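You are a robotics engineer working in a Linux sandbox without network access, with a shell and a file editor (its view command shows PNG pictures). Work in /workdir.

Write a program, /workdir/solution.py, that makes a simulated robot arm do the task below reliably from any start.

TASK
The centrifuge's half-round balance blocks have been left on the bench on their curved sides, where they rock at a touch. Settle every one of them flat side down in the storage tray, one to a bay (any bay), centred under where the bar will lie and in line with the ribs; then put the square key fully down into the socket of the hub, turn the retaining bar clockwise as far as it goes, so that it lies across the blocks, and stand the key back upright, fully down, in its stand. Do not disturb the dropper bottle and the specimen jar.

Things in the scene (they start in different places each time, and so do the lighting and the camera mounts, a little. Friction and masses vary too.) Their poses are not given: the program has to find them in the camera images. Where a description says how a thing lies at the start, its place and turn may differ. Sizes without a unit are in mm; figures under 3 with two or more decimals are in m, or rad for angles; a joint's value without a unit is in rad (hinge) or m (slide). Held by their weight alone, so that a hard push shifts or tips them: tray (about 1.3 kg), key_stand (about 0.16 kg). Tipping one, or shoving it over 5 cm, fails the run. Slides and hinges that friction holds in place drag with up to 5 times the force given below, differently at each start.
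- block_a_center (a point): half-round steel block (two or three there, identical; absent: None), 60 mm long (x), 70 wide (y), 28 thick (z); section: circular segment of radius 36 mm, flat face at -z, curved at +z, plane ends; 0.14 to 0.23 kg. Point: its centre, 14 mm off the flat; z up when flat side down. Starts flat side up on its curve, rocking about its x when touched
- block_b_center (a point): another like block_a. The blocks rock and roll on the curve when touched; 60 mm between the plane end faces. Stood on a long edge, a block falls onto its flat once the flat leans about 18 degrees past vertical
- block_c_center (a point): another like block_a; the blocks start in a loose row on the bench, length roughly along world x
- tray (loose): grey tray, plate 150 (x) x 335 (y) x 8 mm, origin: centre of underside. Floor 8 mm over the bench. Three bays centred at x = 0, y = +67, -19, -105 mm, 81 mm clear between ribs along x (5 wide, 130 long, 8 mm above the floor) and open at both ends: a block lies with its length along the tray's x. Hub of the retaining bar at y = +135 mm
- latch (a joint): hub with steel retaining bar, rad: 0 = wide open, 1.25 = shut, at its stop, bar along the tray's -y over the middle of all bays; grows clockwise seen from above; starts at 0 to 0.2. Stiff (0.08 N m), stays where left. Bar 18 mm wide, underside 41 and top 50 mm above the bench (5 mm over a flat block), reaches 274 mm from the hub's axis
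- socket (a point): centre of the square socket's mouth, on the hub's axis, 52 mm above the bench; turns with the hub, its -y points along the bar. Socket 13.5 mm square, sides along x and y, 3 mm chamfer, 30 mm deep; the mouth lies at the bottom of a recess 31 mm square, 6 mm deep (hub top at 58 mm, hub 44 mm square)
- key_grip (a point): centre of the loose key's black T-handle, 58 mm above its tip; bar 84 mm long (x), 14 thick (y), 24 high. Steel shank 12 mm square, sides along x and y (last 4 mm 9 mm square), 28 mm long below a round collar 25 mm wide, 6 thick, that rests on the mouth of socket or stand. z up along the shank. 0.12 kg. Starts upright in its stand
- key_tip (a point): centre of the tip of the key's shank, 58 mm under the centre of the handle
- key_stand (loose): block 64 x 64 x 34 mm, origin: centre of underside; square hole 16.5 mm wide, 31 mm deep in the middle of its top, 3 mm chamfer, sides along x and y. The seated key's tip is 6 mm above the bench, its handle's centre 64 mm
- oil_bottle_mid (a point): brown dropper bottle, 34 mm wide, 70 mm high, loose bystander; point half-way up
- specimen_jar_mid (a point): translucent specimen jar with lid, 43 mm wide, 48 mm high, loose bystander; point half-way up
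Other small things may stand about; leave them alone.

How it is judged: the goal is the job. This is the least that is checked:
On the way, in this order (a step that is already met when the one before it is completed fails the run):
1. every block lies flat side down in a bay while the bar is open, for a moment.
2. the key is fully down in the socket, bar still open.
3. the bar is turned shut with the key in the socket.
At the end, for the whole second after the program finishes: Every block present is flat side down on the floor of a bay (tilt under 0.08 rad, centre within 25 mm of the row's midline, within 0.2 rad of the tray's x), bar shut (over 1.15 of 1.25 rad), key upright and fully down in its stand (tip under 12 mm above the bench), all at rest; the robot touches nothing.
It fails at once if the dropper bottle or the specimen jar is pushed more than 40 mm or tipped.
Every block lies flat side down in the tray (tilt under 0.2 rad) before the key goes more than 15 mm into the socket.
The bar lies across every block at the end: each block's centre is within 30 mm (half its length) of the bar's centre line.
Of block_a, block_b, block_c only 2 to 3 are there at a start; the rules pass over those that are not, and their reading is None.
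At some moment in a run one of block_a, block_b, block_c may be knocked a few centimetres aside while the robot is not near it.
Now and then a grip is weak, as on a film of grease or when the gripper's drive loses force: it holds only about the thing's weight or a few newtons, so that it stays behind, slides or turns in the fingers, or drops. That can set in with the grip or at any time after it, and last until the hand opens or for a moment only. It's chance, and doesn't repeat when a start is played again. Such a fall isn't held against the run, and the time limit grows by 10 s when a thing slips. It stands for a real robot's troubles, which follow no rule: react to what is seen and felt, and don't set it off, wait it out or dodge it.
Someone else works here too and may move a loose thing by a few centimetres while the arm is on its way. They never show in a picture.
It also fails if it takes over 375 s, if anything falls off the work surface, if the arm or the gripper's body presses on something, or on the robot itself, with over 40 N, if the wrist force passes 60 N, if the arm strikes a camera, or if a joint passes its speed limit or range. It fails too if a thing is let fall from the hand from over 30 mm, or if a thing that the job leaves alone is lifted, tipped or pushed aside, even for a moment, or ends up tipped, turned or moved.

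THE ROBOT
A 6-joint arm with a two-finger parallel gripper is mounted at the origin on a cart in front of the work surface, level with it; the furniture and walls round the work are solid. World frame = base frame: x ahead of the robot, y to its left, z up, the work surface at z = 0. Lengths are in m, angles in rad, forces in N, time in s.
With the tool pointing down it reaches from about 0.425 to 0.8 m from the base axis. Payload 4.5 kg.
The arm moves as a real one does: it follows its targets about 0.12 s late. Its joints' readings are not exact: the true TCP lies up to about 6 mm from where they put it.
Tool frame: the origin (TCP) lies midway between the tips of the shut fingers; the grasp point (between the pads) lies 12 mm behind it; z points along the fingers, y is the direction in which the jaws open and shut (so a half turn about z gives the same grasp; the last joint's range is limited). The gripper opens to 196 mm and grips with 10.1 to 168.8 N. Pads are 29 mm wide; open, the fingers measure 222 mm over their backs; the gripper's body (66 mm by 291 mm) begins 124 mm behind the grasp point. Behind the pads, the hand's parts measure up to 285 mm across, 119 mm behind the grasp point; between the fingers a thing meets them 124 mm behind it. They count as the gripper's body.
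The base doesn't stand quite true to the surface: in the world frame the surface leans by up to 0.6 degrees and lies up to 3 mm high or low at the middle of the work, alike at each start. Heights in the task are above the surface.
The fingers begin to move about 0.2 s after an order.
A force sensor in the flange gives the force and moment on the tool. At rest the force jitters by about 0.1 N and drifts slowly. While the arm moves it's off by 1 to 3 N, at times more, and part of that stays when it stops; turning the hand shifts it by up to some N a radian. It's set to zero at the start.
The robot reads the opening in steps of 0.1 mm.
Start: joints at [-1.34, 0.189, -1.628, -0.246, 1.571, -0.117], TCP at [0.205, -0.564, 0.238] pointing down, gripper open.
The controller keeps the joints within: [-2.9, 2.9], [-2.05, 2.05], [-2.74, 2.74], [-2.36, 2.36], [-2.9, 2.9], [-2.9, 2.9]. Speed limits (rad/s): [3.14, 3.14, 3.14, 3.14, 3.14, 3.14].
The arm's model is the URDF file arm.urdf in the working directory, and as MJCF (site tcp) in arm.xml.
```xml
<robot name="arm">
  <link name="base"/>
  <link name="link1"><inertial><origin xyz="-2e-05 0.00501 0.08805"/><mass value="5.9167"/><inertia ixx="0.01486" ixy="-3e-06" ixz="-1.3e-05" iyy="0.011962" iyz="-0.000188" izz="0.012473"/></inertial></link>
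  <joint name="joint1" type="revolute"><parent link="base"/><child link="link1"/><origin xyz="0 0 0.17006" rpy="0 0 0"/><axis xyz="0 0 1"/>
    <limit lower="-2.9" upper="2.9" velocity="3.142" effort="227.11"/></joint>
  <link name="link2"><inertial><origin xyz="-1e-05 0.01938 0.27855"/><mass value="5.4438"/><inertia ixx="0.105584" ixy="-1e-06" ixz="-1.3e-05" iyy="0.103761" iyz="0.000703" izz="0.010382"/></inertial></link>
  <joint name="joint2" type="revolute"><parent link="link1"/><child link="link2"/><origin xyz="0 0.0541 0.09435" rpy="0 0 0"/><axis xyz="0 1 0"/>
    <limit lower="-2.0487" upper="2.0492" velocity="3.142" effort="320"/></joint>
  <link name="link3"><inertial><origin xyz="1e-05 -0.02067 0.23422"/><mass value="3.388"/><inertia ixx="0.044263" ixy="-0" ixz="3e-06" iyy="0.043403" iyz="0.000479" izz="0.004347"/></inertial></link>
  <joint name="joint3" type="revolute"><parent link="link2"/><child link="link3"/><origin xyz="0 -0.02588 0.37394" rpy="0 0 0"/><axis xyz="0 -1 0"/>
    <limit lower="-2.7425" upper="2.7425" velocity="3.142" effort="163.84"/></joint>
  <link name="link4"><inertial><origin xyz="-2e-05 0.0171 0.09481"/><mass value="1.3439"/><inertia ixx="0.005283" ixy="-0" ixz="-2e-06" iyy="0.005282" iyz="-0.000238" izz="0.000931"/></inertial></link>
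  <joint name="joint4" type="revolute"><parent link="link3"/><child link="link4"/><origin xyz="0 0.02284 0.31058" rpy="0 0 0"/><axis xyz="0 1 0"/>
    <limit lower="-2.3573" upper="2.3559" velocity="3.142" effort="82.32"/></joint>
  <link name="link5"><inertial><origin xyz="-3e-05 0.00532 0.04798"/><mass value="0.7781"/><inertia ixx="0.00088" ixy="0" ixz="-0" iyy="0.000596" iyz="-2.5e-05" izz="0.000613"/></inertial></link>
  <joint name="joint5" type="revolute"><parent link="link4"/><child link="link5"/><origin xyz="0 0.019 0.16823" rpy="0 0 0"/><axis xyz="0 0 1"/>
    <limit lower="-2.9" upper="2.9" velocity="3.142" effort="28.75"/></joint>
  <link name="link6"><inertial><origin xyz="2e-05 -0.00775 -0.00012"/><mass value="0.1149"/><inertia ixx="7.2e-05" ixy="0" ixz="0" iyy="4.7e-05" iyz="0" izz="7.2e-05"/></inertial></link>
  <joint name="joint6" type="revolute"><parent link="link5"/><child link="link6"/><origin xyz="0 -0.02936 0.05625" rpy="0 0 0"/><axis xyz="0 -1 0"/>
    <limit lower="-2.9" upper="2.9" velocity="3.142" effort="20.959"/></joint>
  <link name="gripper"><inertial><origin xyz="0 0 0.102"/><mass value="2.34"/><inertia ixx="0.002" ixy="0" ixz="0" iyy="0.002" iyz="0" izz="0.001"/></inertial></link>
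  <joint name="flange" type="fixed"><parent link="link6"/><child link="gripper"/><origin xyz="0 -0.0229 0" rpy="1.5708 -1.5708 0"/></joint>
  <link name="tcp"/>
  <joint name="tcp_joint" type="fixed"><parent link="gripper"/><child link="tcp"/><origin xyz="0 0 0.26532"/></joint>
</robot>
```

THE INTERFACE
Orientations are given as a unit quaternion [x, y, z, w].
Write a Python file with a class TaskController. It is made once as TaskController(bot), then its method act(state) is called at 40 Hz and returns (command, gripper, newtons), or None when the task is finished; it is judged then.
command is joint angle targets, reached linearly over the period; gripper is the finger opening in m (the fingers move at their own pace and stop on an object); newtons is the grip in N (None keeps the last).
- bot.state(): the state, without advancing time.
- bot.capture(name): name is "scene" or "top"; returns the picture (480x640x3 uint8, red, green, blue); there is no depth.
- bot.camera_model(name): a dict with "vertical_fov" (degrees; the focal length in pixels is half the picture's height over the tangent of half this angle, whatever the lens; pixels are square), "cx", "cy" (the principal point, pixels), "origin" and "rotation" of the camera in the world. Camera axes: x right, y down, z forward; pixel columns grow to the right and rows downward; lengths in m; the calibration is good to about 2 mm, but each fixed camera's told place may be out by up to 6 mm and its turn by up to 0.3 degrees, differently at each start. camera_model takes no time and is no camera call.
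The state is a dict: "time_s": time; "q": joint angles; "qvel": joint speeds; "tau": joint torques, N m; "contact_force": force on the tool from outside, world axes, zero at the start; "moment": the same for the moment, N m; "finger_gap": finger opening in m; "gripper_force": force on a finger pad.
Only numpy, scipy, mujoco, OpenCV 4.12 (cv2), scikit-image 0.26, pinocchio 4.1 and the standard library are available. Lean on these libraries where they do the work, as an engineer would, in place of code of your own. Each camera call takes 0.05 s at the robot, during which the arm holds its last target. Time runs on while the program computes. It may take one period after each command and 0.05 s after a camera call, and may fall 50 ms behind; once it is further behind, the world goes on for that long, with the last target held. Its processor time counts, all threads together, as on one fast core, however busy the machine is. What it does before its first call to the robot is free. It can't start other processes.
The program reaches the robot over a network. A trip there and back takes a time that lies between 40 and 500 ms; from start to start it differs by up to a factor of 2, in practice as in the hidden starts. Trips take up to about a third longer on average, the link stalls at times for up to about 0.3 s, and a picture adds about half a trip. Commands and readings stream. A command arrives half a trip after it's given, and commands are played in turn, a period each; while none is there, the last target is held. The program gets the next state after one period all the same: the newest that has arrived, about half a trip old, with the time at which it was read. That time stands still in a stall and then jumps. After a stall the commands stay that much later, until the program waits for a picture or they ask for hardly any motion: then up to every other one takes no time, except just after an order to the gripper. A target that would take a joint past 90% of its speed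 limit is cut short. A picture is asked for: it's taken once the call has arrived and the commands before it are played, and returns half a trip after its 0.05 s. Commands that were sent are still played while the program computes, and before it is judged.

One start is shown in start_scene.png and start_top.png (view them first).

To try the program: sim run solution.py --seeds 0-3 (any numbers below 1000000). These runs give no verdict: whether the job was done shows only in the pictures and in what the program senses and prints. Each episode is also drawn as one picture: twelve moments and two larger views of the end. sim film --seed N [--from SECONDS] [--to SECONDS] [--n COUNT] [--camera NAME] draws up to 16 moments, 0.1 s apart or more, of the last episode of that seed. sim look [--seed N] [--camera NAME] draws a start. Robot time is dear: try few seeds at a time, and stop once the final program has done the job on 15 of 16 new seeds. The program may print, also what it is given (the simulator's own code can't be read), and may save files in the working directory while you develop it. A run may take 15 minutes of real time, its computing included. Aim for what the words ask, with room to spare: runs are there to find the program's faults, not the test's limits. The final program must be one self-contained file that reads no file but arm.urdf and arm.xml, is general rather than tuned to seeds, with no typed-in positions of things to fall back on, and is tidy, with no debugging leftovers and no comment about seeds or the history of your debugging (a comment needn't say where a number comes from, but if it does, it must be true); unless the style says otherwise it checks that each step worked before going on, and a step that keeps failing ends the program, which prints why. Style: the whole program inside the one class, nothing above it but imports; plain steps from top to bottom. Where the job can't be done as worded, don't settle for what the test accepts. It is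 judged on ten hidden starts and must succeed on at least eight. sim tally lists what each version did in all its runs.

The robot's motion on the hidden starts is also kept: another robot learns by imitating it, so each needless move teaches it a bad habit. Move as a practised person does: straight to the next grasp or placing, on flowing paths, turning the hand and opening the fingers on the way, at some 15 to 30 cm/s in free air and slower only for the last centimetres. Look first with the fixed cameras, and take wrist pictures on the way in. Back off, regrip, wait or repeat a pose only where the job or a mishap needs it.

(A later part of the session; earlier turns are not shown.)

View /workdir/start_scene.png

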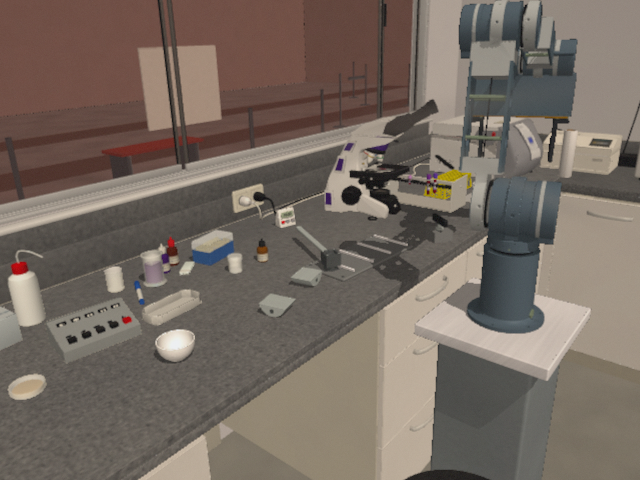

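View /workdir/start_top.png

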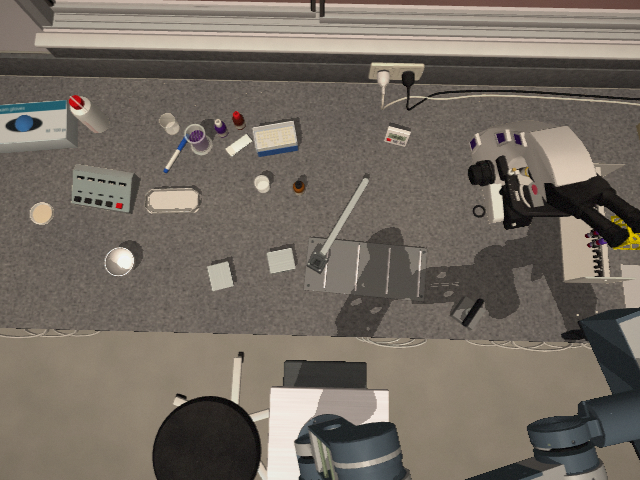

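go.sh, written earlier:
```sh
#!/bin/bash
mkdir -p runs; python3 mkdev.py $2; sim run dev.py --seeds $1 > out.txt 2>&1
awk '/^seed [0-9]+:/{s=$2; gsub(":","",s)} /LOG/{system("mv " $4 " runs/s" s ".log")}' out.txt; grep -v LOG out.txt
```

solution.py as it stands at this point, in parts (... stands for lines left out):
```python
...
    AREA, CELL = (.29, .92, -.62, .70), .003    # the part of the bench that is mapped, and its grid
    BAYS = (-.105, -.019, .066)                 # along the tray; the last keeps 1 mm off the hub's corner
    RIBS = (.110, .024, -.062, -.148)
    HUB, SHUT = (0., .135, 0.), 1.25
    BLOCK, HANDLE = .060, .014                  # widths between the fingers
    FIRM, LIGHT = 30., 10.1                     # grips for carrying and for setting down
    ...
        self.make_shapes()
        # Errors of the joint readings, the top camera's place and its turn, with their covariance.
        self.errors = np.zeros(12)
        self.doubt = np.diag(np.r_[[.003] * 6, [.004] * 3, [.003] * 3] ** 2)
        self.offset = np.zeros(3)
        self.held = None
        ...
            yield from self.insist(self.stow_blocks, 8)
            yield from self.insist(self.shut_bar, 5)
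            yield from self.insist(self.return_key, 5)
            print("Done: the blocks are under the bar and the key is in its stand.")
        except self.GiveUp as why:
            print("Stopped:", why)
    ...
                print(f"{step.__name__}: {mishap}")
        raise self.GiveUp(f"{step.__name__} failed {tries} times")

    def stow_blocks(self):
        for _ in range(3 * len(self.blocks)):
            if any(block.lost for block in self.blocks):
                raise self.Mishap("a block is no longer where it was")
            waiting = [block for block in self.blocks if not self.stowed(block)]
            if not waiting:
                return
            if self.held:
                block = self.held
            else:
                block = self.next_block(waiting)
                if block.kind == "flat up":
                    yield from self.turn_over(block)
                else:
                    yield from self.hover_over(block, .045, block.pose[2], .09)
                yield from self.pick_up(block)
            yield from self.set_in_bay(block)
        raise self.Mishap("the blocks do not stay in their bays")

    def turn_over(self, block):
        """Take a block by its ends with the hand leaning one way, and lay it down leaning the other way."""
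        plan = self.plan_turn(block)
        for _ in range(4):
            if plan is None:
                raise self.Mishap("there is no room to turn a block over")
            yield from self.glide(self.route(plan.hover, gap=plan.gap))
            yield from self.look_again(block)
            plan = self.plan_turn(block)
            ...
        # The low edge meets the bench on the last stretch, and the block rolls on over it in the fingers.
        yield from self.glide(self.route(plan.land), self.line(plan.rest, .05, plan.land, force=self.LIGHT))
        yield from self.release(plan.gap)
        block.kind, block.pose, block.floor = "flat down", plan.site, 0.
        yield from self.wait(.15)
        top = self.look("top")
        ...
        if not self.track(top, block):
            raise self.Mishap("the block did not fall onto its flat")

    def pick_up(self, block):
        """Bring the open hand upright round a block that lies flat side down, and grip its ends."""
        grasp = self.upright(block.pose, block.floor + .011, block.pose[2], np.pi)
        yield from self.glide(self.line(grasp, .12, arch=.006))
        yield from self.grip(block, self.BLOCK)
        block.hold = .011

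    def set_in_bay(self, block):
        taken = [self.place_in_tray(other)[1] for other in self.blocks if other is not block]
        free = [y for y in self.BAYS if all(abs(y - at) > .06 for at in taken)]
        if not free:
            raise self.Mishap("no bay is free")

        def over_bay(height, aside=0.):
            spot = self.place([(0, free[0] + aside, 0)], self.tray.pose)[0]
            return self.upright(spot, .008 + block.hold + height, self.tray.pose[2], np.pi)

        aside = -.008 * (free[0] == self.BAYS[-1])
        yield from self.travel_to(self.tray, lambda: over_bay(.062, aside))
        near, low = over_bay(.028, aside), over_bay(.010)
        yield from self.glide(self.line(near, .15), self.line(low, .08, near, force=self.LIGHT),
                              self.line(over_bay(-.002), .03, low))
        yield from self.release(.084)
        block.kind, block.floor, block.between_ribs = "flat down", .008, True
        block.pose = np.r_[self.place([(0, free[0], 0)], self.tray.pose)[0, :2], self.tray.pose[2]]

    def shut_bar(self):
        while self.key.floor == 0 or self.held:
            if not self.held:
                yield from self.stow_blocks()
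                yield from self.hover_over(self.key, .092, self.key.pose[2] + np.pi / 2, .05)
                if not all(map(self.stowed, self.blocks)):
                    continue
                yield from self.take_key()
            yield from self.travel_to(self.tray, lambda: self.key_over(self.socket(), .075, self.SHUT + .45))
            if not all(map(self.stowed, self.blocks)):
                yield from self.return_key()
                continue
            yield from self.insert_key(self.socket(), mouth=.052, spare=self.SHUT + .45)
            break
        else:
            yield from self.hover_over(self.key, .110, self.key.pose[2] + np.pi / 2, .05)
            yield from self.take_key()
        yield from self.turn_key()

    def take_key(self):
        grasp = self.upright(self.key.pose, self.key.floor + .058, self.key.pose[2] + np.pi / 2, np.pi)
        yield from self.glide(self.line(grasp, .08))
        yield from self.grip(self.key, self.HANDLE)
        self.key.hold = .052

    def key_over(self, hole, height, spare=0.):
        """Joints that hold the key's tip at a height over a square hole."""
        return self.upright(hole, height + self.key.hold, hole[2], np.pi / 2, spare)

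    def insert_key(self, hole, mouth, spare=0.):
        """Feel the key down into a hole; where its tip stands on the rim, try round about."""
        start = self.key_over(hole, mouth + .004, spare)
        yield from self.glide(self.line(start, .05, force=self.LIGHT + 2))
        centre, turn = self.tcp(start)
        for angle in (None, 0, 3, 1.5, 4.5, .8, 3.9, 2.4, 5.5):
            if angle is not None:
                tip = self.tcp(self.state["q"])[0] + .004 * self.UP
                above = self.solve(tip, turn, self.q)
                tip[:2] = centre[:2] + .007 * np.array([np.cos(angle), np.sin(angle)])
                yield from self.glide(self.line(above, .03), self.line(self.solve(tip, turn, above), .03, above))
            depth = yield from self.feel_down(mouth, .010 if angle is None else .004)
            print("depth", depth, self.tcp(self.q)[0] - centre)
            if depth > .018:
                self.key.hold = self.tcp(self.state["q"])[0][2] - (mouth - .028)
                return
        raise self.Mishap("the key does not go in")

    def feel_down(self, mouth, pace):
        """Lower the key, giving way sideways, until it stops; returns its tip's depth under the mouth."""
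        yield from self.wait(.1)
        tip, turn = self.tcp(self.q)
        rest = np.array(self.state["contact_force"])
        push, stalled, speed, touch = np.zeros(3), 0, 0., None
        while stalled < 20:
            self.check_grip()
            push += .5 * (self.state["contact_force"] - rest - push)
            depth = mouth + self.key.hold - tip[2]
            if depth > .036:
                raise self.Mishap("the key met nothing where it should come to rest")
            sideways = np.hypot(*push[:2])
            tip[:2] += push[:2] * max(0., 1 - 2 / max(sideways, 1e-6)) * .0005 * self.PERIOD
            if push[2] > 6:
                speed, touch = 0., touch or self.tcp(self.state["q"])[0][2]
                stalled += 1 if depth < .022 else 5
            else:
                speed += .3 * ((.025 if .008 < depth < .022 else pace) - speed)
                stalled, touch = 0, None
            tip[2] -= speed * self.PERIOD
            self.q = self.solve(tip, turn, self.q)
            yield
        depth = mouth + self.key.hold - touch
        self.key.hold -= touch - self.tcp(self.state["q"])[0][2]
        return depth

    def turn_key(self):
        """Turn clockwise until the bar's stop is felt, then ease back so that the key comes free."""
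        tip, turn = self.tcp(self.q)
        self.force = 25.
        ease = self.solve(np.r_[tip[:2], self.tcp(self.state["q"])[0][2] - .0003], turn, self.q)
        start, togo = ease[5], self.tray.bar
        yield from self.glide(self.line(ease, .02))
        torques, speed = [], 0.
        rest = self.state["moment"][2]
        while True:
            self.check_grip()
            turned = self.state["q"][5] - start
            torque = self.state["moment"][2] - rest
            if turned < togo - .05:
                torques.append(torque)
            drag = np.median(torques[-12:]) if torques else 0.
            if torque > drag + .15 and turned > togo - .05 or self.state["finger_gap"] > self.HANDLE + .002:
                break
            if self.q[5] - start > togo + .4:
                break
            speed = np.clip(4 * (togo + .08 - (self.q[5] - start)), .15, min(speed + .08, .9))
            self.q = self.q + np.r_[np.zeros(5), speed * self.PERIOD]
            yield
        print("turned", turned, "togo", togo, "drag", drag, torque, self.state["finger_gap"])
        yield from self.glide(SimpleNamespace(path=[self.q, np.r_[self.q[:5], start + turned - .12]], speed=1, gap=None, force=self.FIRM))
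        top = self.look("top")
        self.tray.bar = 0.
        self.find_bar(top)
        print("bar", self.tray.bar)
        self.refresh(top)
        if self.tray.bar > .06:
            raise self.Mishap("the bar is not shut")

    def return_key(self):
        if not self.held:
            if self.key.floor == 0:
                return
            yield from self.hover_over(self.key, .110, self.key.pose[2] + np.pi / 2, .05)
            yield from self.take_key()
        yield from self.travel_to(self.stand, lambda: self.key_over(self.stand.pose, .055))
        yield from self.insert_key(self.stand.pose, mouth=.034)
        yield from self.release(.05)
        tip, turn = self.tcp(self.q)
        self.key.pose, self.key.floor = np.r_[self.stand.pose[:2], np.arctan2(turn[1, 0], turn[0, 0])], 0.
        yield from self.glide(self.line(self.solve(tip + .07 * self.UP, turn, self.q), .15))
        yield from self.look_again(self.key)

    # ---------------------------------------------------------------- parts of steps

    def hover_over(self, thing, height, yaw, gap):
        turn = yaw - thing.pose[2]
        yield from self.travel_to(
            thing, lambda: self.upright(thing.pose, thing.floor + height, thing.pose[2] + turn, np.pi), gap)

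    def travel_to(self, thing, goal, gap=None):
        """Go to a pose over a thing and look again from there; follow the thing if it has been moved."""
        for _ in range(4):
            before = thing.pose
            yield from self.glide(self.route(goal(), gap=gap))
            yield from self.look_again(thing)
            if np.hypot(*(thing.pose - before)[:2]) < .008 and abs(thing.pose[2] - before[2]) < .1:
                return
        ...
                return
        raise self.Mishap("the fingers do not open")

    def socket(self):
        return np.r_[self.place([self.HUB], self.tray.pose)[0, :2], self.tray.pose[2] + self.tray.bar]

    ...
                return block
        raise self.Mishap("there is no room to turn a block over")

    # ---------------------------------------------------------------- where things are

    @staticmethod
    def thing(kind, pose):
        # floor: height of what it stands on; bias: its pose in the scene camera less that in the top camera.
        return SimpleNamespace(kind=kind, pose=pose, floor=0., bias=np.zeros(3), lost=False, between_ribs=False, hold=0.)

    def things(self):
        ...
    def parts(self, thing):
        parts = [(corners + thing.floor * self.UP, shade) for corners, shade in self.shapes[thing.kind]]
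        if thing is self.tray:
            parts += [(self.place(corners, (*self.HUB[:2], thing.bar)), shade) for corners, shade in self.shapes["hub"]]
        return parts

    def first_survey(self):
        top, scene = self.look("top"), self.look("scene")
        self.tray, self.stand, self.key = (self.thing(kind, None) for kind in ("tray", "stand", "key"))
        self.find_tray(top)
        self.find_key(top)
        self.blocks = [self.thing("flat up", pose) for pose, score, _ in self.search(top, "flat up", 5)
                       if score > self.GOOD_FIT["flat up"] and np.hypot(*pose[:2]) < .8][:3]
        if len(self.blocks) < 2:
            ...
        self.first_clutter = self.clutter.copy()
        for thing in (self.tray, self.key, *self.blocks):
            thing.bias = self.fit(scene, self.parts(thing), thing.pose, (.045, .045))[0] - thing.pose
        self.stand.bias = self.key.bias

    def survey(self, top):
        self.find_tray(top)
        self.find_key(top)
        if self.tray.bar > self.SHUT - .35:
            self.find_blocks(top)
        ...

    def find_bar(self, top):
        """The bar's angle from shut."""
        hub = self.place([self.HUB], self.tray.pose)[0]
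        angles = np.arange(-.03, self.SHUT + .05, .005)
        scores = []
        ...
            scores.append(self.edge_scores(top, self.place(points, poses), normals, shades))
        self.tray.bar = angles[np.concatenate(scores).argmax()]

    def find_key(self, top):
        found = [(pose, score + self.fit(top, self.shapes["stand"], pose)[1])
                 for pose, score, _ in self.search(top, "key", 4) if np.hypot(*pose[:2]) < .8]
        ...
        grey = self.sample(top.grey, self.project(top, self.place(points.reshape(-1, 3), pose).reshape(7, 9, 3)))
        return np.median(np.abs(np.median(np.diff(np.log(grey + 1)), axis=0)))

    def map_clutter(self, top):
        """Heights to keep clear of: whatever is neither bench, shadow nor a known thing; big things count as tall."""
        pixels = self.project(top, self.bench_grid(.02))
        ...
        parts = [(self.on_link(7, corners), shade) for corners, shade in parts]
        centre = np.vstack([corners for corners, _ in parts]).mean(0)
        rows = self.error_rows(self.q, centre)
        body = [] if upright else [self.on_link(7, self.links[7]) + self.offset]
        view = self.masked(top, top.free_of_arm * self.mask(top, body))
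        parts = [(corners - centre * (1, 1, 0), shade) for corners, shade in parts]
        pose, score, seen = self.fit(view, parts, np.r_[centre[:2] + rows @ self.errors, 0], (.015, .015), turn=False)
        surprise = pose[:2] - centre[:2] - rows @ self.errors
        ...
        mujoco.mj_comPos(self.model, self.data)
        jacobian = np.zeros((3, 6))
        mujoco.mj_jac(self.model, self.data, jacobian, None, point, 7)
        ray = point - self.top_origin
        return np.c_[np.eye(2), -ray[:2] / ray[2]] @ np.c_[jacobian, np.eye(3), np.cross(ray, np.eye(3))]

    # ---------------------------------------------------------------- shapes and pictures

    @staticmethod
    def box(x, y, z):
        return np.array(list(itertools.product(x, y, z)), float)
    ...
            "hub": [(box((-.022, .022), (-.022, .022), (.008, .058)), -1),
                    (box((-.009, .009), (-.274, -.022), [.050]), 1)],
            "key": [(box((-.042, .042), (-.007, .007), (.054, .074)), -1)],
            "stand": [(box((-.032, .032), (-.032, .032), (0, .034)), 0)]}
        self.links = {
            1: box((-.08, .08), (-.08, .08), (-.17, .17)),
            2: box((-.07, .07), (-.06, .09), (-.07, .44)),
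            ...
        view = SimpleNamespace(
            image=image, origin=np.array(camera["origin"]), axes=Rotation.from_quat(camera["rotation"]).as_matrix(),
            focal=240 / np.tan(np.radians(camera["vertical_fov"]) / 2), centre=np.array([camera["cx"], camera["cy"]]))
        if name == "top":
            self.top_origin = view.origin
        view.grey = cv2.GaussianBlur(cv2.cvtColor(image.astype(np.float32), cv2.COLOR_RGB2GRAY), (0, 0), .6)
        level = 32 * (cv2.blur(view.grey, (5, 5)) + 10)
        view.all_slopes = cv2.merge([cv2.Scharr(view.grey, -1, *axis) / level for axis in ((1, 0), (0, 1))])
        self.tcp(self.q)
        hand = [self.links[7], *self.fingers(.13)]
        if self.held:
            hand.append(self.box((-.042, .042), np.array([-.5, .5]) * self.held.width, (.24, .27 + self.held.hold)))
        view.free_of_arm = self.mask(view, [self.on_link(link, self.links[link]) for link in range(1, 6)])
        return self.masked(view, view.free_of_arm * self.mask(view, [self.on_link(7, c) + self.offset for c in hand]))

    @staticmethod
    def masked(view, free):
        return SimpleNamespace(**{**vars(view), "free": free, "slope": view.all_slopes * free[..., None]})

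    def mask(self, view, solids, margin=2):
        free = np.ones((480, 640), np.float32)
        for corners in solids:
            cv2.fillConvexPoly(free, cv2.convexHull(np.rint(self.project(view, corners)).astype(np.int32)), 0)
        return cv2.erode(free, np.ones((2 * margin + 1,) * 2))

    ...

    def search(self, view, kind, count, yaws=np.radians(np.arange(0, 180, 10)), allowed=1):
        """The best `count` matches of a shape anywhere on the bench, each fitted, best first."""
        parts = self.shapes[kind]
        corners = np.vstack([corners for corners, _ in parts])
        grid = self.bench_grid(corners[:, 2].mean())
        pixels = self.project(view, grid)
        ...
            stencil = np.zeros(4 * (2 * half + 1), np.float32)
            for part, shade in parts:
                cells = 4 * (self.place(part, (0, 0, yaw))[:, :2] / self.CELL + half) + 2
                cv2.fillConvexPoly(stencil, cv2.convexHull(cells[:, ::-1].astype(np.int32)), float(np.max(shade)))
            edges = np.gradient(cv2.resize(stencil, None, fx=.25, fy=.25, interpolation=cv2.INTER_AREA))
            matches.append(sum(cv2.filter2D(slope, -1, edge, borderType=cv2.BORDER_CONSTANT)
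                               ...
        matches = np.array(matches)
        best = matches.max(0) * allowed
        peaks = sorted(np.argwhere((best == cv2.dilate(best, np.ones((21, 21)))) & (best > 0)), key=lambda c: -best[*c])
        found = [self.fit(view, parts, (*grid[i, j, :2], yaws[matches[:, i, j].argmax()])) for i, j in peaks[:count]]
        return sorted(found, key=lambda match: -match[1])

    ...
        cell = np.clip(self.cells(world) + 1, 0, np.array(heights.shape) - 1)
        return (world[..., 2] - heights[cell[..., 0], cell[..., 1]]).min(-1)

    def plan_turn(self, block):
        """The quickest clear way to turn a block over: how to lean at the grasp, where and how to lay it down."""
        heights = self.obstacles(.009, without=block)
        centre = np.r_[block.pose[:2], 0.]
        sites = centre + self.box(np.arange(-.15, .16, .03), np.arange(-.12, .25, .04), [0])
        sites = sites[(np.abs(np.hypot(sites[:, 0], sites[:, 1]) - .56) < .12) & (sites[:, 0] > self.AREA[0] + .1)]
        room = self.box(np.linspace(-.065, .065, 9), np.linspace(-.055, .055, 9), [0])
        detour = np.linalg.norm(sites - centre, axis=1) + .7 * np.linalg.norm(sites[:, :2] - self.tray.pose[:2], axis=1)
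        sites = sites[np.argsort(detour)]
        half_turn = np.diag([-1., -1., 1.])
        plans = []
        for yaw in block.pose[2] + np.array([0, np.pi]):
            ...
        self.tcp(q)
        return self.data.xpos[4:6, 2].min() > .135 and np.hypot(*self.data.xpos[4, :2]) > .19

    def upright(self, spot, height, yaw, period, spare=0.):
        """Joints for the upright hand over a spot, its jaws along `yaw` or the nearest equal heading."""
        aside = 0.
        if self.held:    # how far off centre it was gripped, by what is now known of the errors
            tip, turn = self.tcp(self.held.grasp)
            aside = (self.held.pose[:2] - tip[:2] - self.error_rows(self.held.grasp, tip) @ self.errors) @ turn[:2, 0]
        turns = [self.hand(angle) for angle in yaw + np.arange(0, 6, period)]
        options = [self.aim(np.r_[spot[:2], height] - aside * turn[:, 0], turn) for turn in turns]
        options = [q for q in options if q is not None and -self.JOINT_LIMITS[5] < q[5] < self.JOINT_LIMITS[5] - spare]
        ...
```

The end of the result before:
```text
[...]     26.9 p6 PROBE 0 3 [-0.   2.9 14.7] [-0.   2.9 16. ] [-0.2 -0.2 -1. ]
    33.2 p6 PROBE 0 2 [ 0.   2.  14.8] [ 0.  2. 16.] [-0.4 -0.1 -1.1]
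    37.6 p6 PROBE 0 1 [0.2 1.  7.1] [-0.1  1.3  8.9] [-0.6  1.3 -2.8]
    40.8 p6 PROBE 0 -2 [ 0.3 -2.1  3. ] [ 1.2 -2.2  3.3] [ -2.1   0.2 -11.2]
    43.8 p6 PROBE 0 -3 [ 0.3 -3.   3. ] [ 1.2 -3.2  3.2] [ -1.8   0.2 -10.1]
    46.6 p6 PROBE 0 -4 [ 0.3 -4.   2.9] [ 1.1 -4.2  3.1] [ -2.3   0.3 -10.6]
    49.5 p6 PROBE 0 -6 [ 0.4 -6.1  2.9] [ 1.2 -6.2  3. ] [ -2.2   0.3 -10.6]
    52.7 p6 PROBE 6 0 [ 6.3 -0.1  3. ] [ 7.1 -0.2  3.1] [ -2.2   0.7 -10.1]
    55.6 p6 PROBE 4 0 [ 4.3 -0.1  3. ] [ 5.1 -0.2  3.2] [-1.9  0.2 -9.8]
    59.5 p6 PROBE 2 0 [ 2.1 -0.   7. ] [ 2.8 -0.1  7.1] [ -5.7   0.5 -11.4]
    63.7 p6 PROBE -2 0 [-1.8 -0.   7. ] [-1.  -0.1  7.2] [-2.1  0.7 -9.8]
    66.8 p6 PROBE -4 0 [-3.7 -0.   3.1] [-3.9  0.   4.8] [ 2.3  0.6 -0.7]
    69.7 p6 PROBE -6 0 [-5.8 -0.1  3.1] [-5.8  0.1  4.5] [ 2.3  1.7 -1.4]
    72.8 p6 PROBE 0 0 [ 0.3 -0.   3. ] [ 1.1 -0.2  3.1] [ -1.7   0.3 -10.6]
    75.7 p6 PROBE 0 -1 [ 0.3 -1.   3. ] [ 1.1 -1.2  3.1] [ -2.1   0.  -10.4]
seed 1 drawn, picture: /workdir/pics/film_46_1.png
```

```bash
cd /workdir; cat > ed.py <<'E'
class Ed:
    def __init__(s): s.s=open('solution.py').read()
    def rep(s,a,b):
        assert a in s.s,a
        s.s=s.s.replace(a,b,1)
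    def between(s,a,b,new):
        i=s.s.index(a); j=s.s.index(b,i); s.s=s.s[:i]+new+s.s[j:]
    def save(s): open('solution.py','w').write(s.s)
E
python3 - <<'E'
from ed import Ed
e=Ed()
e.rep("np.r_[[.003] * 6, [.004] * 3, [.003] * 3]","np.r_[.007, [.004] * 5, [.004] * 3, [.003] * 3]")
e.rep('''            print("Done''','''            yield from self.insist(self.check_all, 4)
            print("Done''')
e.between("    def stow_blocks","    def turn_over",'''    def stow_blocks(self):
        for _ in range(4 * len(self.blocks)):
            if any(block.lost for block in self.blocks):
                raise self.Mishap("a block is no longer where it was")
            waiting = [block for block in self.blocks if not self.stowed(block)]
            if not waiting:
                return
            if self.held:
                yield from self.set_in_bay(self.held)
                continue
            waiting.sort(key=lambda block: np.hypot(*(block.pose - self.tray.pose)[:2]))
            block = next((b for b in waiting if b.kind == "flat down" or self.plan_turn(b)), None)
            if block is None:
                yield from self.move_into_the_open(waiting[-1])
            elif block.between_ribs:
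                yield from self.slide_to_middle(block)
            else:
                if block.kind == "flat up":
                    yield from self.turn_over(block)
                else:
                    yield from self.hover_over(block, .05, .09)
                yield from self.pick_up(block)
                yield from self.set_in_bay(block)
        raise self.Mishap("the blocks do not stay in their bays")

''')
e.between("    def pick_up","    def set_in_bay",'''    def pick_up(self, block):
        """Bring the open hand upright round a block and grip its ends."""
        block.hold = .011
        yield from self.glide(self.line(self.upright(block.pose, block.floor + block.hold), .12, arch=.006))
        yield from self.grip(block, self.BLOCK)

    def move_into_the_open(self, block):
        """Move a block that the hand cannot lean over to a free spot, its length towards the robot."""
        heights = self.obstacles(.075, without=block)
        sites = self.sites_near(block)
        sites = sites[self.clearance(heights, np.zeros((1, 3)), sites, np.eye(3)) >= 0]
        if not len(sites):
            raise self.Mishap("there is no room to turn a block over")
        site = np.r_[sites[0, :2], np.arctan2(sites[0, 1], sites[0, 0])]
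        yield from self.hover_over(block, .05, .09)
        yield from self.pick_up(block)
        above = self.upright(site, block.hold + .015)
        yield from self.glide(self.route(above),
                              self.line(self.upright(site, block.hold - .002), .03, above, force=self.LIGHT))
        yield from self.release(.09)
        block.pose, block.floor = site, 0.

''')
e.between("        def over_bay","    def turn_key",'''        def over_bay(height, aside=0.):
            return self.upright(self.on_tray(0, free[0] + aside), .008 + block.hold + height)

        aside = -.008 * (free[0] == self.BAYS[-1])    # well clear of the hub on the way down
        yield from self.travel_to(self.tray, lambda: over_bay(.062, aside))
        near, low = over_bay(.028, aside), over_bay(.010)
        yield from self.glide(self.line(near, .15), self.line(low, .08, near, force=self.LIGHT),
                              self.line(over_bay(-.002), .03, low))
        yield from self.release(.084)
        block.pose, block.floor = self.on_tray(0, free[0]), .008
        block.kind, block.between_ribs, block.checked = "flat down", True, False

    def slide_to_middle(self, block):
        """Slide a block back along its bay. The fingers stand either side of the bar, if that is shut."""
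        x, y, _ = self.place_in_tray(block)
        aside = -.014 * (y > self.BAYS[1] + .04)    # clear of the open bar
        spot, low = self.on_tray(x / 2, y + aside), block.floor + .011
        above = self.upright(spot, .075)
        yield from self.glide(self.route(above, gap=.084 + abs(x)), self.line(self.upright(spot, low), .08, above))
        yield from self.grip(block, self.BLOCK)
        self.held = None    # it stays on the floor of its bay
        yield from self.glide(self.line(self.upright(self.on_tray(0, y + aside), low), .05))
        yield from self.release(.084)
        block.pose, block.checked = self.on_tray(0, y), False

    def shut_bar(self):
        while not (self.held and self.key.floor):
            if not self.held:
                yield from self.fetch_key()
                continue
            yield from self.travel_to(self.tray, lambda: self.key_over(self.socket(), .075))
            if not all(self.stowed(block, within=.02) for block in self.blocks):
                yield from self.return_key()
                continue
            yield from self.insert_key(self.socket(), mouth=.052)
            self.key.floor = .018
        yield from self.turn_key()

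    def fetch_key(self):
        """Take the key; while the bar is open, only after seeing all blocks in their bays on the way."""
        key = self.key
        while self.tray.bar > self.SHUT - .35:
            yield from self.stow_blocks()
            yield from self.travel_to(key, lambda: self.vantage(self.over_key(.092), self.blocks, .07), .05)
            if not all(block.checked for block in self.blocks):
                yield from self.glide(self.route(self.vantage(self.q, self.blocks, .3)))
                yield from self.look_again()
                yield from self.travel_to(key, lambda: self.over_key(.092))
            if all(map(self.stowed, self.blocks)):
                break
        else:
            yield from self.travel_to(key, lambda: self.over_key(.092), .05)
        above = self.over_key(.084)
        yield from self.glide(self.line(above, .15), self.line(self.over_key(.058), .08, above))
        yield from self.grip(key, self.HANDLE)
        key.hold = .052

    def over_key(self, height):
        spare = self.tray.bar + .45 if self.key.floor else 0.
        return self.upright(self.key.pose + (0, 0, np.pi / 2), self.key.floor + height, spare=spare)

    def key_over(self, hole, height):
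        """Joints that hold the key's tip at a height over a square hole, with room left to shut the bar."""
        return self.upright(hole, height + self.key.hold, np.pi / 2, spare=self.tray.bar + .45)

    def insert_key(self, hole, mouth):
        """Lower the key into a hole; whenever its tip or its shank stands on the rim, feel round for the way in."""
        yield from self.glide(self.line(self.key_over(hole, mouth + .003), .06, force=self.FIRM))
        readings = []
        for _ in range(6):
            yield
            readings.append(self.state["contact_force"])
        tip, turn = self.tcp(self.q)
        aim0 = tip.copy()
        touch = SimpleNamespace(tip=tip, turn=turn, rest=np.mean(readings, 0), push=np.zeros(3))
        for _ in range(5):
            depth = yield from self.lower_key(touch, mouth + self.key.hold)
            print("depth %.1f" % (depth * 1e3), (self.tcp(self.state["q"])[0] - aim0) * 1e3, touch.push)
            if depth > .02:
                return
            yield from self.feel_round(touch)
            print("dropped", (touch.tip - aim0) * 1e3, touch.push)
        raise self.Mishap("the key does not go in")

    def lower_key(self, touch, level):
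        """Go down until the key is stopped; returns how far the fingertips then are under `level`."""
        speed = 0.
        while True:
            depth = level - touch.tip[2]
            if depth > .037:
                raise self.Mishap("the key met nothing where it should come to rest")
            if touch.push[2] > (4 if depth < .01 else 7):
                return level - self.tcp(self.state["q"])[0][2]
            if depth > .012:
                self.force = self.LIGHT
            speed += .3 * ((.005 if depth < .008 else .02 if depth < .022 else .012) - speed)
            touch.tip[2] -= speed * self.PERIOD
            yield from self.give_way(touch, touch.tip, 2.)

    def feel_round(self, touch):
        """Slide the lightly pressed key along a widening spiral until it sinks."""
        self.force = self.FIRM
        level = self.tcp(self.state["q"])[0][2]
        radius = angle = 0.
        for _ in range(round(14 / self.PERIOD)):
            at = self.tcp(self.state["q"])[0]
            if at[2] < level - .001:
                touch.tip[:2] = at[:2]
                return
            if radius > .0035 and np.hypot(*touch.push[:2]) > 6:    # against a wall: begin anew, further from it
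                radius = .001
            swept = .007 * self.PERIOD / max(radius, .001)
            angle += swept
            radius = min(radius + (.0016 if radius < .0033 else .0033) * swept / (2 * np.pi), .008)
            touch.tip[2] += (touch.push[2] - 8) * .0003 * self.PERIOD
            yield from self.give_way(touch, touch.tip + radius * np.array([np.cos(angle), np.sin(angle), 0]), 4.)
        raise self.Mishap("the key does not find the hole")

    def give_way(self, touch, tip, slack):
        """One period of a move by touch: go to `tip`, and drift with any sideways push over `slack`."""
        self.q = self.solve(tip, touch.turn, self.q)
        yield
        self.check_grip()
        touch.push += .5 * (self.state["contact_force"] - touch.rest - touch.push)
        sideways = np.hypot(*touch.push[:2])
        if sideways > slack:
            touch.tip[:2] += touch.push[:2] * (1 - slack / sideways) * .0004 * self.PERIOD

''')
e.between("    def turn_key","    # ---------------------------------------------------------------- parts of steps",'''    def turn_key(self):
        """Turn clockwise until the bar's stop is felt, then ease back so that the key comes free."""
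        tip, turn = self.tcp(self.q)
        self.force = 25.
        yield from self.glide(self.line(self.solve(np.r_[tip[:2], self.tcp(self.state["q"])[0][2]], turn, self.q), .02))
        start, due, rest = self.q[5], self.tray.bar, self.state["moment"][2]
        drags, speed, at_stop = [0.], 0., False
        while not at_stop and self.q[5] - start < due + .4 and self.state["finger_gap"] < self.HANDLE + .002:
            speed = np.clip(4 * (due + .08 - (self.q[5] - start)), .15, min(speed + .08, .9))
            self.q = self.q + np.r_[np.zeros(5), speed * self.PERIOD]
            yield
            self.check_grip()
            turned, torque = self.state["q"][5] - start, self.state["moment"][2] - rest
            if turned < due - .05:
                drags.append(torque)
            else:
                at_stop = torque > np.median(drags[-12:]) + .15
        print("turned", turned, "due", due, "drag", np.median(drags[-12:]), torque, self.state["finger_gap"], at_stop)
        yield from self.glide(self.line(np.r_[self.q[:5], self.state["q"][5] - .12], .02, force=self.FIRM))
        if not at_stop:
            yield from self.release(.05)
            raise self.Mishap("the bar's stop was not felt")
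        self.tray.bar = 0.
        self.key.hold = self.tcp(self.q)[0][2] - .024

    def return_key(self):
        if not self.held:
            if self.key.floor == 0:
                return
            yield from self.fetch_key()
        self.key.floor = 0.
        yield from self.travel_to(self.stand, lambda: self.key_over(self.stand.pose, .05))
        yield from self.insert_key(self.stand.pose, mouth=.034)
        yield from self.release(.05)
        turn = self.tcp(self.q)[1]
        self.key.pose = np.r_[self.stand.pose[:2], np.arctan2(turn[1, 0], turn[0, 0])]

    def check_all(self):
        """Withdraw until the top camera sees the result, and put right what has been knocked since."""
        for _ in range(4):
            tip, turn = self.tcp(self.q)
            clear = self.solve(np.r_[tip[:2], max(tip[2], .13)], turn, self.q)
            yield from self.glide(self.route(self.vantage(clear, [*self.blocks, self.key], .3)))
            yield from self.look_again()
            self.find_bar(self.top)
            print("final", self.tray.bar, [np.array(self.place_in_tray(b)) * 1e3 for b in self.blocks])
            if self.key.lost or any(block.lost for block in self.blocks):
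                raise self.Mishap("something is no longer where it was")
            if not all(block.between_ribs for block in self.blocks):
                raise self.GiveUp("a block has left its bay since the bar was shut")
            if self.tray.bar > .06:
                yield from self.shut_bar()
            elif not all(map(self.stowed, self.blocks)):
                yield from self.stow_blocks()
            elif self.key.floor == 0:
                return
            yield from self.return_key()
        raise self.Mishap("things do not stay put")

''')
e.between("    def hover_over","    def travel_to",'''    def hover_over(self, block, height, gap):
        yield from self.travel_to(block, lambda: self.upright(block.pose, block.floor + height), gap)

''')
e.between("    def socket(self)","    # ---------------------------------------------------------------- where things",'''    def on_tray(self, x, y):
        return np.r_[self.place([(x, y, 0)], self.tray.pose)[0, :2], self.tray.pose[2]]

    def socket(self):
        return self.on_tray(0, self.HUB) + (0, 0, self.tray.bar)

    def place_in_tray(self, block):
        """A block's place and turn in the tray's frame; far away if it is not on the tray."""
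        x, y, _ = self.place([np.r_[(block.pose - self.tray.pose)[:2], 0]], (0, 0, -self.tray.pose[2]))[0]
        on_tray = abs(x) < .085 and abs(y) < .175
        return x, y if on_tray else np.inf, self.wrap(block.pose[2] - self.tray.pose[2], np.pi)

    def stowed(self, block, within=.009):
        return (block.between_ribs and block is not self.held and not block.lost
                and abs(self.place_in_tray(block)[0]) < within)

''')
e.rep("HUB, SHUT = (0., .135, 0.), 1.25","HUB, SHUT = .135, 1.25")
e.rep("(*self.HUB[:2], thing.bar)","(0, self.HUB, thing.bar)")
e.rep("hub = self.place([self.HUB], self.tray.pose)[0]","hub = self.on_tray(0, self.HUB)")
e.rep("between_ribs=False, hold=0.)","between_ribs=False, checked=False, hold=0.)")
e.rep('''        self.find_tray(top)
        self.find_key(top)
        self.blocks =''','''        self.find_tray(top)
        self.find_key_in_stand(top)
        self.blocks =''')
e.rep("        self.stand.bias = self.key.bias\n",'''        near = self.stand.pose + self.key.bias * (1, 1, 0)
        self.stand.bias = self.fit(scene, self.parts(self.stand)[:1], near, (.006, .006))[0] - self.stand.pose
''')
e.between("    def find_key(","    def map_clutter",'''    def find_key_in_stand(self, top):
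        found = [(pose, score + self.fit(top, self.shapes["stand"][:1], pose)[1])
                 for pose, score, _ in self.search(top, "key", 4) if np.hypot(*pose[:2]) < .8]
        self.key.pose = max(found, key=lambda f: f[1])[0]
        self.stand.pose = self.key.pose.copy()

    def find_key(self, top):
        """After a mishap the key is in the hand, in its stand or in the socket, unless it has fallen."""
        key = self.key
        if self.held is not key:
            places = []
            for key.floor, at, reach in ((0., self.stand.pose, .05), (.018, self.socket(), .003)):
                for turn in np.arange(0, np.pi, np.pi / 8):
                    places.append((*self.fit(top, self.parts(key), at + (0, 0, turn), (reach, reach))[:2], key.floor))
            key.pose, score, key.floor = max(places, key=lambda place: place[1])
            print("key found", key.pose, score, key.floor)
            key.lost = self.stand.lost = False
            if score < self.GOOD_FIT["key"]:
                raise self.GiveUp("the key has fallen over")
        self.track(top, self.stand)

    def find_blocks(self, top):
        guesses = [("flat down", self.on_tray(0, y)) for y in self.BAYS]
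        for kind in ("flat up", "flat down"):
            guesses += [(kind, pose) for pose, _, _ in self.search(top, kind, 5, allowed=self.first_clutter == 0)]
        found = [self.thing(kind, pose) for kind, pose in guesses if np.hypot(*pose[:2]) < .8]
        found = [block for block in found if self.track(top, block)]
        blocks = [block for block in self.blocks if block is self.held]
        others = [self.socket(), self.stand.pose]
        for block in sorted(found, key=lambda b: -b.score):
            if len(blocks) < len(self.blocks) and all(np.hypot(*(block.pose - at)[:2]) > .05 for at in others):
                block.bias = min(self.blocks, key=lambda b: np.hypot(*(b.pose - block.pose)[:2])).bias
                blocks.append(block)
                others.append(block.pose)
        if len(blocks) < len(self.blocks):
            raise self.Mishap("a block is not in sight")
        self.blocks = blocks

    def look_again(self, thing=None):
        """From close by, make sure of a thing's place, and of all else that the top camera sees."""
        yield from self.wait(.1)
        top = self.look("top")
        self.measure_hand(top)
        in_sight = [other for other in self.things() if self.track(top, other)]
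        self.map_clutter(top)
        if thing is None or any(thing is other for other in in_sight):
            return
        if not thing.lost and thing.kind != "flat down":
            scene, parts = self.look("scene"), self.parts(thing)[:1 if thing is self.stand else None]
            expected = thing.pose + thing.bias
            here = self.fit(scene, parts, expected, steps=1)[1]
            pose, score, seen = self.fit(scene, parts, expected, (.045, .045))
            print("scene", thing.kind, (pose - expected) * 1e3, "%.2f %.2f %.2f" % (here, score, seen))
            thing.lost = seen > .4 and score > here + .05 and np.hypot(*(pose - expected)[:2]) > .01
        if thing.lost:
            raise self.Mishap(f"the {thing.kind} is no longer where it was")

    def track(self, top, thing):
        """Update a thing's pose if the arm leaves enough of it in sight; False if not, or if it is gone."""
        if thing is self.stand and self.key.floor == 0 and self.held is not self.key:
            return False
        if thing.kind.startswith("flat"):
            pose, score, seen = self.fit_block(top, thing)
        else:
            pose, score, seen = self.fit(top, self.parts(thing), thing.pose, (.04, .04))
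        if seen < (.35 if thing is self.tray else .7):
            return False
        print("   track", thing.kind, (pose - thing.pose) * 1e3, "%.2f %.2f" % (score, seen))
        thing.score, thing.lost, thing.checked = score, score < self.GOOD_FIT[thing.kind], True
        if thing.lost:
            return False
        if thing is self.key and thing.floor == 0:
            self.stand.pose = np.r_[pose[:2], self.stand.pose[2] + self.wrap(pose[2] - self.stand.pose[2], np.pi / 2)]
        if thing is not self.stand or np.hypot(*(pose - thing.pose)[:2]) > .004:    # the key marks its hole better
            thing.pose = pose
        return True

    def fit_block(self, top, block):
        """Like `fit`, but minding the ribs and which way up the block is."""
        x, y, _ = self.place_in_tray(block)
        block.floor, view = .008 * np.isfinite(y), top
        if block.floor and block.kind == "flat down":
            bay = min(self.BAYS, key=lambda at: abs(at - y))
            if not self.in_sight(top, self.on_tray(x, bay)):
                return block.pose, 0., 0.
            # If the ribs on both sides are uncovered it lies between them, where its shading shows it best.
            middle = self.along_bay(top, bay)
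            ribs = [self.fit(top, [(self.box((middle - .025, middle + .025), (at - .0025, at + .0025), (.011, .016)), 1)],
                             self.tray.pose, steps=0)[1] for at in self.RIBS[1:] if abs(at - bay) < .05]
            pose = self.on_tray(middle, bay)
            print("   ribs", np.array(ribs), "%.3f" % self.shading(top, pose))
            block.between_ribs = min(ribs) > .25
            if block.between_ribs:
                return pose, float(self.shading(top, pose) > .025), 1.
            ribs = [self.place(corners, self.tray.pose) for corners, _ in self.shapes["tray"]]
            view = SimpleNamespace(**{**vars(top), "slope": top.slope * self.mask(top, ribs, 1)[..., None]})
        pose, score, seen = self.fit(view, self.parts(block), block.pose, (.04, .04))
        print("   shading %.3f" % self.shading(top, pose))
        return pose, score * ((self.shading(top, pose) > .02) == (block.kind == "flat down")), seen

    def slopes_across(self, top, pose, lengthwise):
        """Relative steps of brightness across a block at `pose`, one row for each place along its length."""
        points = self.box(lengthwise, np.linspace(-.028, .028, 9), [0])
        points[:, 2] = np.sqrt(.036 ** 2 - points[:, 1] ** 2) - .004
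        pixels = self.project(top, self.place(points, pose).reshape(-1, 9, 3))
        return np.diff(np.log(self.sample(top.grey, pixels) + 1)), self.sample(top.free, pixels).min(1)

    def shading(self, top, pose):
        """How fast the brightness changes across a block: hardly on its flat, steadily on its curve."""
        return np.median(np.abs(np.median(self.slopes_across(top, pose, np.linspace(-.022, .022, 7))[0], axis=0)))

    def along_bay(self, top, bay):
        """Where along a bay a block's length of shading is strongest."""
        places = np.arange(-.09, .0901, .001)
        slopes, free = self.slopes_across(top, self.on_tray(0, bay), places)
        means = ndimage.uniform_filter1d(np.clip(slopes, -.15, .15) * free[:, None], 61, axis=0, mode="constant")
        return places[(means[:, :4].sum(1) - means[:, 4:].sum(1)).argmax()]

    def in_sight(self, view, pose):
        """Whether the robot leaves a block or the key at `pose` in sight, with a little of its surroundings."""
        points = self.box(np.linspace(-.04, .04, 5), np.linspace(-.046, .046, 5), [.025])
        return self.sample(view.free, self.project(view, self.place(points, pose))[None]).min() > .99

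''')
e.rep('''            "stand": [(box((-.032, .032), (-.032, .032), (0, .034)), 0)]}
''','''            "stand": [(box((-.032, .032), (-.032, .032), (0, .034)), 0),
                      (box((-.009, .009), (-.009, .009), [.033]), -1)]}
        # For the coarse search, a curve is a stack of ever narrower and brighter strips.
        self.stencils = {**self.shapes, "flat down": [
            (box((-.03, .03), (-half, half), [.02]), shade) for shade, half in enumerate((.035, .029, .022, .014), 1)]}
''')
e.rep('''        parts = self.shapes[kind]
        corners = np.vstack''','''        parts = self.stencils[kind]
        corners = np.vstack''')
e.rep("float(np.max(shade)))","shade)")
e.rep("found = [self.fit(view, parts, (*grid","found = [self.fit(view, self.shapes[kind], (*grid")
e.between('''        if name == "top":
            self.top_origin''',"    @staticmethod\n    def masked",'''        view.grey = cv2.GaussianBlur(cv2.cvtColor(image.astype(np.float32), cv2.COLOR_RGB2GRAY), (0, 0), .6)
        level = 32 * (cv2.blur(view.grey, (5, 5)) + 10)
        view.all_slopes = cv2.merge([cv2.Scharr(view.grey, -1, *axis) / level for axis in ((1, 0), (0, 1))])
        view = self.masked(view, self.mask(view, self.robot_solids(self.q)))
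        if name == "top":
            self.top = view
        return view

    def robot_solids(self, q):
        """Boxes round the five links of the arm, the gripper's body, the fingers and what they hold."""
        self.tcp(q)
        solids = [*self.links.items(), *[(7, finger) for finger in self.fingers(.13)]]
        if self.held:
            half = self.held.width / 2
            solids.append((7, self.box((-.042, .042), (-half, half), (.24, .27 + self.held.hold))))
        return [self.on_link(link, corners) + self.offset for link, corners in solids]

''')
e.rep("self.top_origin","self.top.origin")
e.rep('''        body = [] if upright else [self.on_link(7, self.links[7]) + self.offset]
        view = self.masked(top, top.free_of_arm * self.mask(top, body))
''','''        view = self.masked(top, self.mask(top, self.robot_solids(self.q)[:5 if upright else 6]))
''')
e.rep('''        sites = centre + self.box(np.arange(-.15, .16, .03), np.arange(-.12, .25, .04), [0])
        sites = sites[(np.abs(np.hypot(sites[:, 0], sites[:, 1]) - .56) < .12) & (sites[:, 0] > self.AREA[0] + .1)]
''','''        sites = self.sites_near(block)
''')
e.rep('''        detour = np.linalg.norm(sites - centre, axis=1) + .7 * np.linalg.norm(sites[:, :2] - self.tray.pose[:2], axis=1)
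        sites = sites[np.argsort(detour)]
''','')
e.rep('''    def plan_turn(''','''    def vantage(self, q, things, reach):
        """The pose nearest `q`, and no lower, from which the top camera sees the things; else `q` itself."""
        tip, turn = self.tcp(q)
        heights, points = self.obstacles(.02), self.hand_points(.05)
        span = np.arange(-10, 11) * max(.015, reach / 8)
        for shift in sorted(self.box(span, span, [0]), key=np.linalg.norm):
            if np.linalg.norm(shift) > reach:
                break
            there = self.solve(tip + shift, turn, q)
            if self.safe(there) and self.clearance(heights, points, tip + shift, turn) > .01:
                view = SimpleNamespace(**{**vars(self.top), "free": self.mask(self.top, self.robot_solids(there), 4)})
                if all(self.in_sight(view, thing.pose) for thing in things):
                    print("vantage", shift)
                    return there
        return q

    def sites_near(self, block):
        """Spots on the bench within easy reach, those with the least detour to the tray first."""
        centre = np.r_[block.pose[:2], 0.]
        sites = centre + self.box(np.arange(-.18, .19, .03), np.arange(-.12, .45, .04), [0])
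        sites = sites[(np.abs(np.hypot(sites[:, 0], sites[:, 1]) - .56) < .12) & (sites[:, 0] > self.AREA[0] + .1)]
        detour = np.linalg.norm(sites - centre, axis=1) + .7 * np.linalg.norm(sites[:, :2] - self.tray.pose[:2], axis=1)
        return sites[np.argsort(detour)]

    def plan_turn(''')
e.rep('''    def upright(self, spot, height, yaw, period, spare=0.):
        """Joints for the upright hand over a spot, its jaws along `yaw` or the nearest equal heading."""''','''    def upright(self, spot, height, period=np.pi, spare=0.):
        """Joints for the upright hand over a spot (x, y, yaw), its jaws along the yaw or the nearest equal one."""''')
e.rep("for angle in yaw + np.arange","for angle in spot[2] + np.arange")
e.rep('''block.kind, block.pose, block.floor = "flat down", plan.site, 0.''','''block.kind, block.pose, block.floor = "flat down", plan.site, 0.''')
e.save()
E
./go.sh 2,3 | grep -vE "route|track (tray|key|flat up)|shading 0.00|plan"
```

```text
seed 2: ran (65.43 s, 1.18 s of it while the program computed)
  peaks (forces smoothed over 0.04 s; joint_speed as a share of its limit): {'wrist_N': 41.46, 'joint_speed': 0.54}; upsets: ['tray was moved 19 mm at 14.1 s', 'block_c knocked at 55.1 s']
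  printed:
    4.8 p3    hand False [6.5 5.5] [6.5 5.5] 0.76 0.63
    10.0 p4    hand False [0.4874 5.4067] [-5.5   0.25] 0.57 0.63
    10.0 p4    shading 0.105
    10.0 p4    track flat down [ 3.3451 -3.043  11.1575] 0.69 0.97
    15.1 p5    hand True [8.152  2.7278] [ 1.   -1.25] 0.74 0.52
    17.0 p6    hand True [8.1404 1.4489] [-0.  -1.5] 0.73 0.50
    23.2 p7    hand False [5.5163 5.8128] [2.5  1.25] 0.77 0.54
    23.2 p7    ribs [0.6201 0.6399] 0.099
    23.2 p7    track flat down [ 7.887  -1.3398  0.    ] 1.00 1.00
    28.9 p8    hand False [-1.638   6.7755] [-2.75  3.  ] 0.56 0.64
    28.9 p8    shading 0.100
    28.9 p8    track flat down [ 5.5246  2.5586 11.1575] 0.70 0.82
    34.3 p9    hand True [7.9555 3.9548] [0.5  1.25] 0.74 0.48
    36.4 p9 vantage [-0.045  0.     0.   ]
    38.2 p10    hand True [7.308  0.6429] [ 0.25 -0.25] 0.75 0.65
    38.2 p10    ribs [0.6241 0.6431] 0.103
    38.2 p10    track flat down [ 0.1041 -0.0096  0.9926] 1.00 1.00
    38.2 p10    ribs [0.5892 0.6577] 0.096
    38.2 p10    track flat down [ 1.2546 -0.1696  0.9926] 1.00 1.00
    38.2 p11 scene key [-0.5    -0.5    17.6142] 0.80 0.80 0.69
    42.6 p12    hand True [5.991  2.9117] [-0.25 -1.  ] 0.72 0.70
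    42.6 p13 scene tray [  1.9591   0.5064 -17.8947] 0.27 0.26 0.98
    45.2 p13 depth -0.9 [ 0.4166 -0.1821 -2.0642] [-1.4725  0.8825  4.6233]
    47.2 p13 dropped [-0.6562  2.2238 -2.5138] [-0.3578 -0.1978  0.4908]
    48.5 p13 depth 2.9 [-0.1805  1.9792 -5.9474] [-1.841  -0.1475  5.1322]
    51.2 p13 dropped [-3.2539  1.1853 -6.7537] [-0.0893  0.4696 -0.1568]
    53.7 p13 depth 26.8 [ -2.867    1.0475 -29.8433] [-1.589   1.1542  7.7276]
    54.1 p13 shut_bar: the hand met something
    57.2 p14    track stand [ 0.25    1.25   11.0485] 0.65 1.00
    57.2 p14    ribs [0.5878 0.6368] 0.091
    57.2 p14    track flat down [-14.8031   2.4226   0.    ] 1.00 1.00
    57.2 p14    ribs [0.589  0.6338] 0.101
    57.2 p14    track flat down [ 0.9869 -0.1615  0.    ] 1.00 1.00
    57.2 p14    ribs [0.5752] 0.002
    57.2 p14    track flat down [24.6718 -4.0376  0.    ] 0.00 1.00
    57.2 p14    shading 0.078
    57.2 p14    shading 0.072
    57.2 p14    shading 0.025
    57.2 p14    track flat down [0. 0. 0.] 0.61 1.00
    57.2 p14    ribs [0.589  0.6338] 0.101
    57.2 p14    track flat down [ -1.8317  -8.6621 -84.9621] 1.00 1.00
    57.2 p14    ribs [0.5878 0.6368] 0.091
    57.2 p14    track flat down [   -3.0111    -6.449  -3123.7575] 1.00 1.00
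    62.3 p14 turned 1.4679553750663772 due 1.1250000000000002 drag 0.043052441365964714 0.06070498327819668 0.013936 False
    63.2 p14 shut_bar: the bar's stop was not felt
    63.4 p15 key found [ 0.5675 -0.1742  2.1986] 0.4610312592456678 0.018
    63.4 p15 Stopped: the key has fallen over
seed 3: ran (60.89 s, 0.56 s of it while the program computed)
  peaks (forces smoothed over 0.04 s; joint_speed as a share of its limit): {'wrist_N': 30.88, 'joint_speed': 0.6}; upsets: ['tray was moved 25 mm at 3.1 s', 'block_c knocked at 34.5 s']
  printed:
    4.9 p3    hand False [ 1.5  -2.25] [ 1.5  -2.25] 0.76 0.51
    10.2 p4    hand False [-3.25 -1.25] [-3.25 -1.25] 0.64 0.70
    10.2 p4    shading 0.104
    10.2 p4    track flat down [ 5.1212 -4.3621 39.0513] 0.51 0.97
    14.9 p5    hand True [ 4.8719 -0.3705] [ 7.5 -0. ] 0.71 0.50
    15.8 p6    hand True [ 5.6735 -2.7458] [ 2.   -2.25] 0.70 0.50
    20.9 p7    hand False [ -4.0476 -12.8877] [-1.   -8.25] 0.70 0.37
    20.9 p7    ribs [0.5084 0.4975] 0.093
    20.9 p7    track flat down [ 1.0453 -0.2411  2.8139] 1.00 1.00
    26.0 p8    hand False [ 0.0637 -3.0494] [0.75 0.5 ] 0.75 0.61
    26.0 p8    shading 0.109
    26.0 p8    track flat down [-2.0612 15.1214 27.8938] 0.54 1.00
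    30.6 p9    hand True [3.1378 1.2714] [-0.5   2.75] 0.71 0.47
    32.7 p9 vantage [0. 0. 0.]
    34.4 p10    hand True [ 5.8458 -2.0427] [1.   0.75] 0.64 0.63
    34.4 p10    ribs [0.4967 0.4965] 0.089
    34.4 p10    track flat down [-0.1966  0.2517  2.8139] 1.00 1.00
    34.4 p10    ribs [0.4928 0.5114] 0.091
    34.4 p10    track flat down [0.3479 0.5356 0.938 ] 1.00 1.00
    34.4 p11 scene key [ -0.5     -0.25   -52.8425] 0.80 0.80 0.77
    38.5 p12    hand True [1.5821 0.2151] [-0.25  0.5 ] 0.75 0.41
    38.5 p12    track stand [0.75 0.5  0.  ] 0.61 1.00
    38.5 p12    ribs [0.4967 0.5076] 0.086
    38.5 p12    track flat down [-0.6588 -0.2285  4.5987] 1.00 1.00
    38.5 p12    ribs [0.5058 0.519 ] 0.088
    38.5 p12    track flat down [-0.2637 -0.2102  4.5987] 1.00 1.00
    41.2 p12 depth 2.8 [ 0.1952  0.0032 -5.8077] [-1.7278  0.0046  4.2478]
    43.2 p12 dropped [-1.8759  1.2317 -6.4766] [ 0.8103 -0.5093  2.0192]
    45.6 p12 depth 26.7 [ -1.2597   1.0903 -29.6731] [-5.3203 -2.9887 10.0292]
    49.6 p12 turned 1.4997329892417752 due 1.2400000000000002 drag 0.24354880163846276 0.400003424903142 0.013936 True
    52.1 p13    hand True [ 4.4588 -2.4735] [-0.75 -0.  ] 0.70 0.61
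    52.1 p13    ribs [0.2951 0.3133] 0.083
    52.1 p13    track flat down [ 0.0747 -0.2186 -9.1974] 1.00 1.00
    52.1 p14 scene stand [ -2.5167   4.6227 -16.5728] 0.49 0.49 0.75
    57.5 p14 depth 30.4 [  0.7564  -0.519  -33.3754] [-1.7861  1.5387  8.5308]
    58.0 p14 vantage [-0.0375 -0.075   0.    ]
    59.1 p15    hand True [ 5.5839 -0.8818] [-0.25  2.25] 0.73 0.63
    59.1 p15    ribs [0.2853 0.3123] 0.076
    59.1 p15    track flat down [ 0.0291 -0.2492  1.5329] 1.00 1.00
    59.1 p15    ribs [0.3191 0.4554] 0.093
    59.1 p15    track flat down [ 0.4448 -0.468  -7.6645] 1.00 1.00
    59.1 p15 final 6.938893903907228e-18 [array([  0., -19.,   0.]), array([   2., -105.,    0.])]
    59.1 p15 Done: the blocks are under the bar and the key is in its stand.
seed 2 drawn, picture: /workdir/pics/film_48_2.png
seed 3 drawn, picture: /workdir/pics/film_48_3.png
2 run
```

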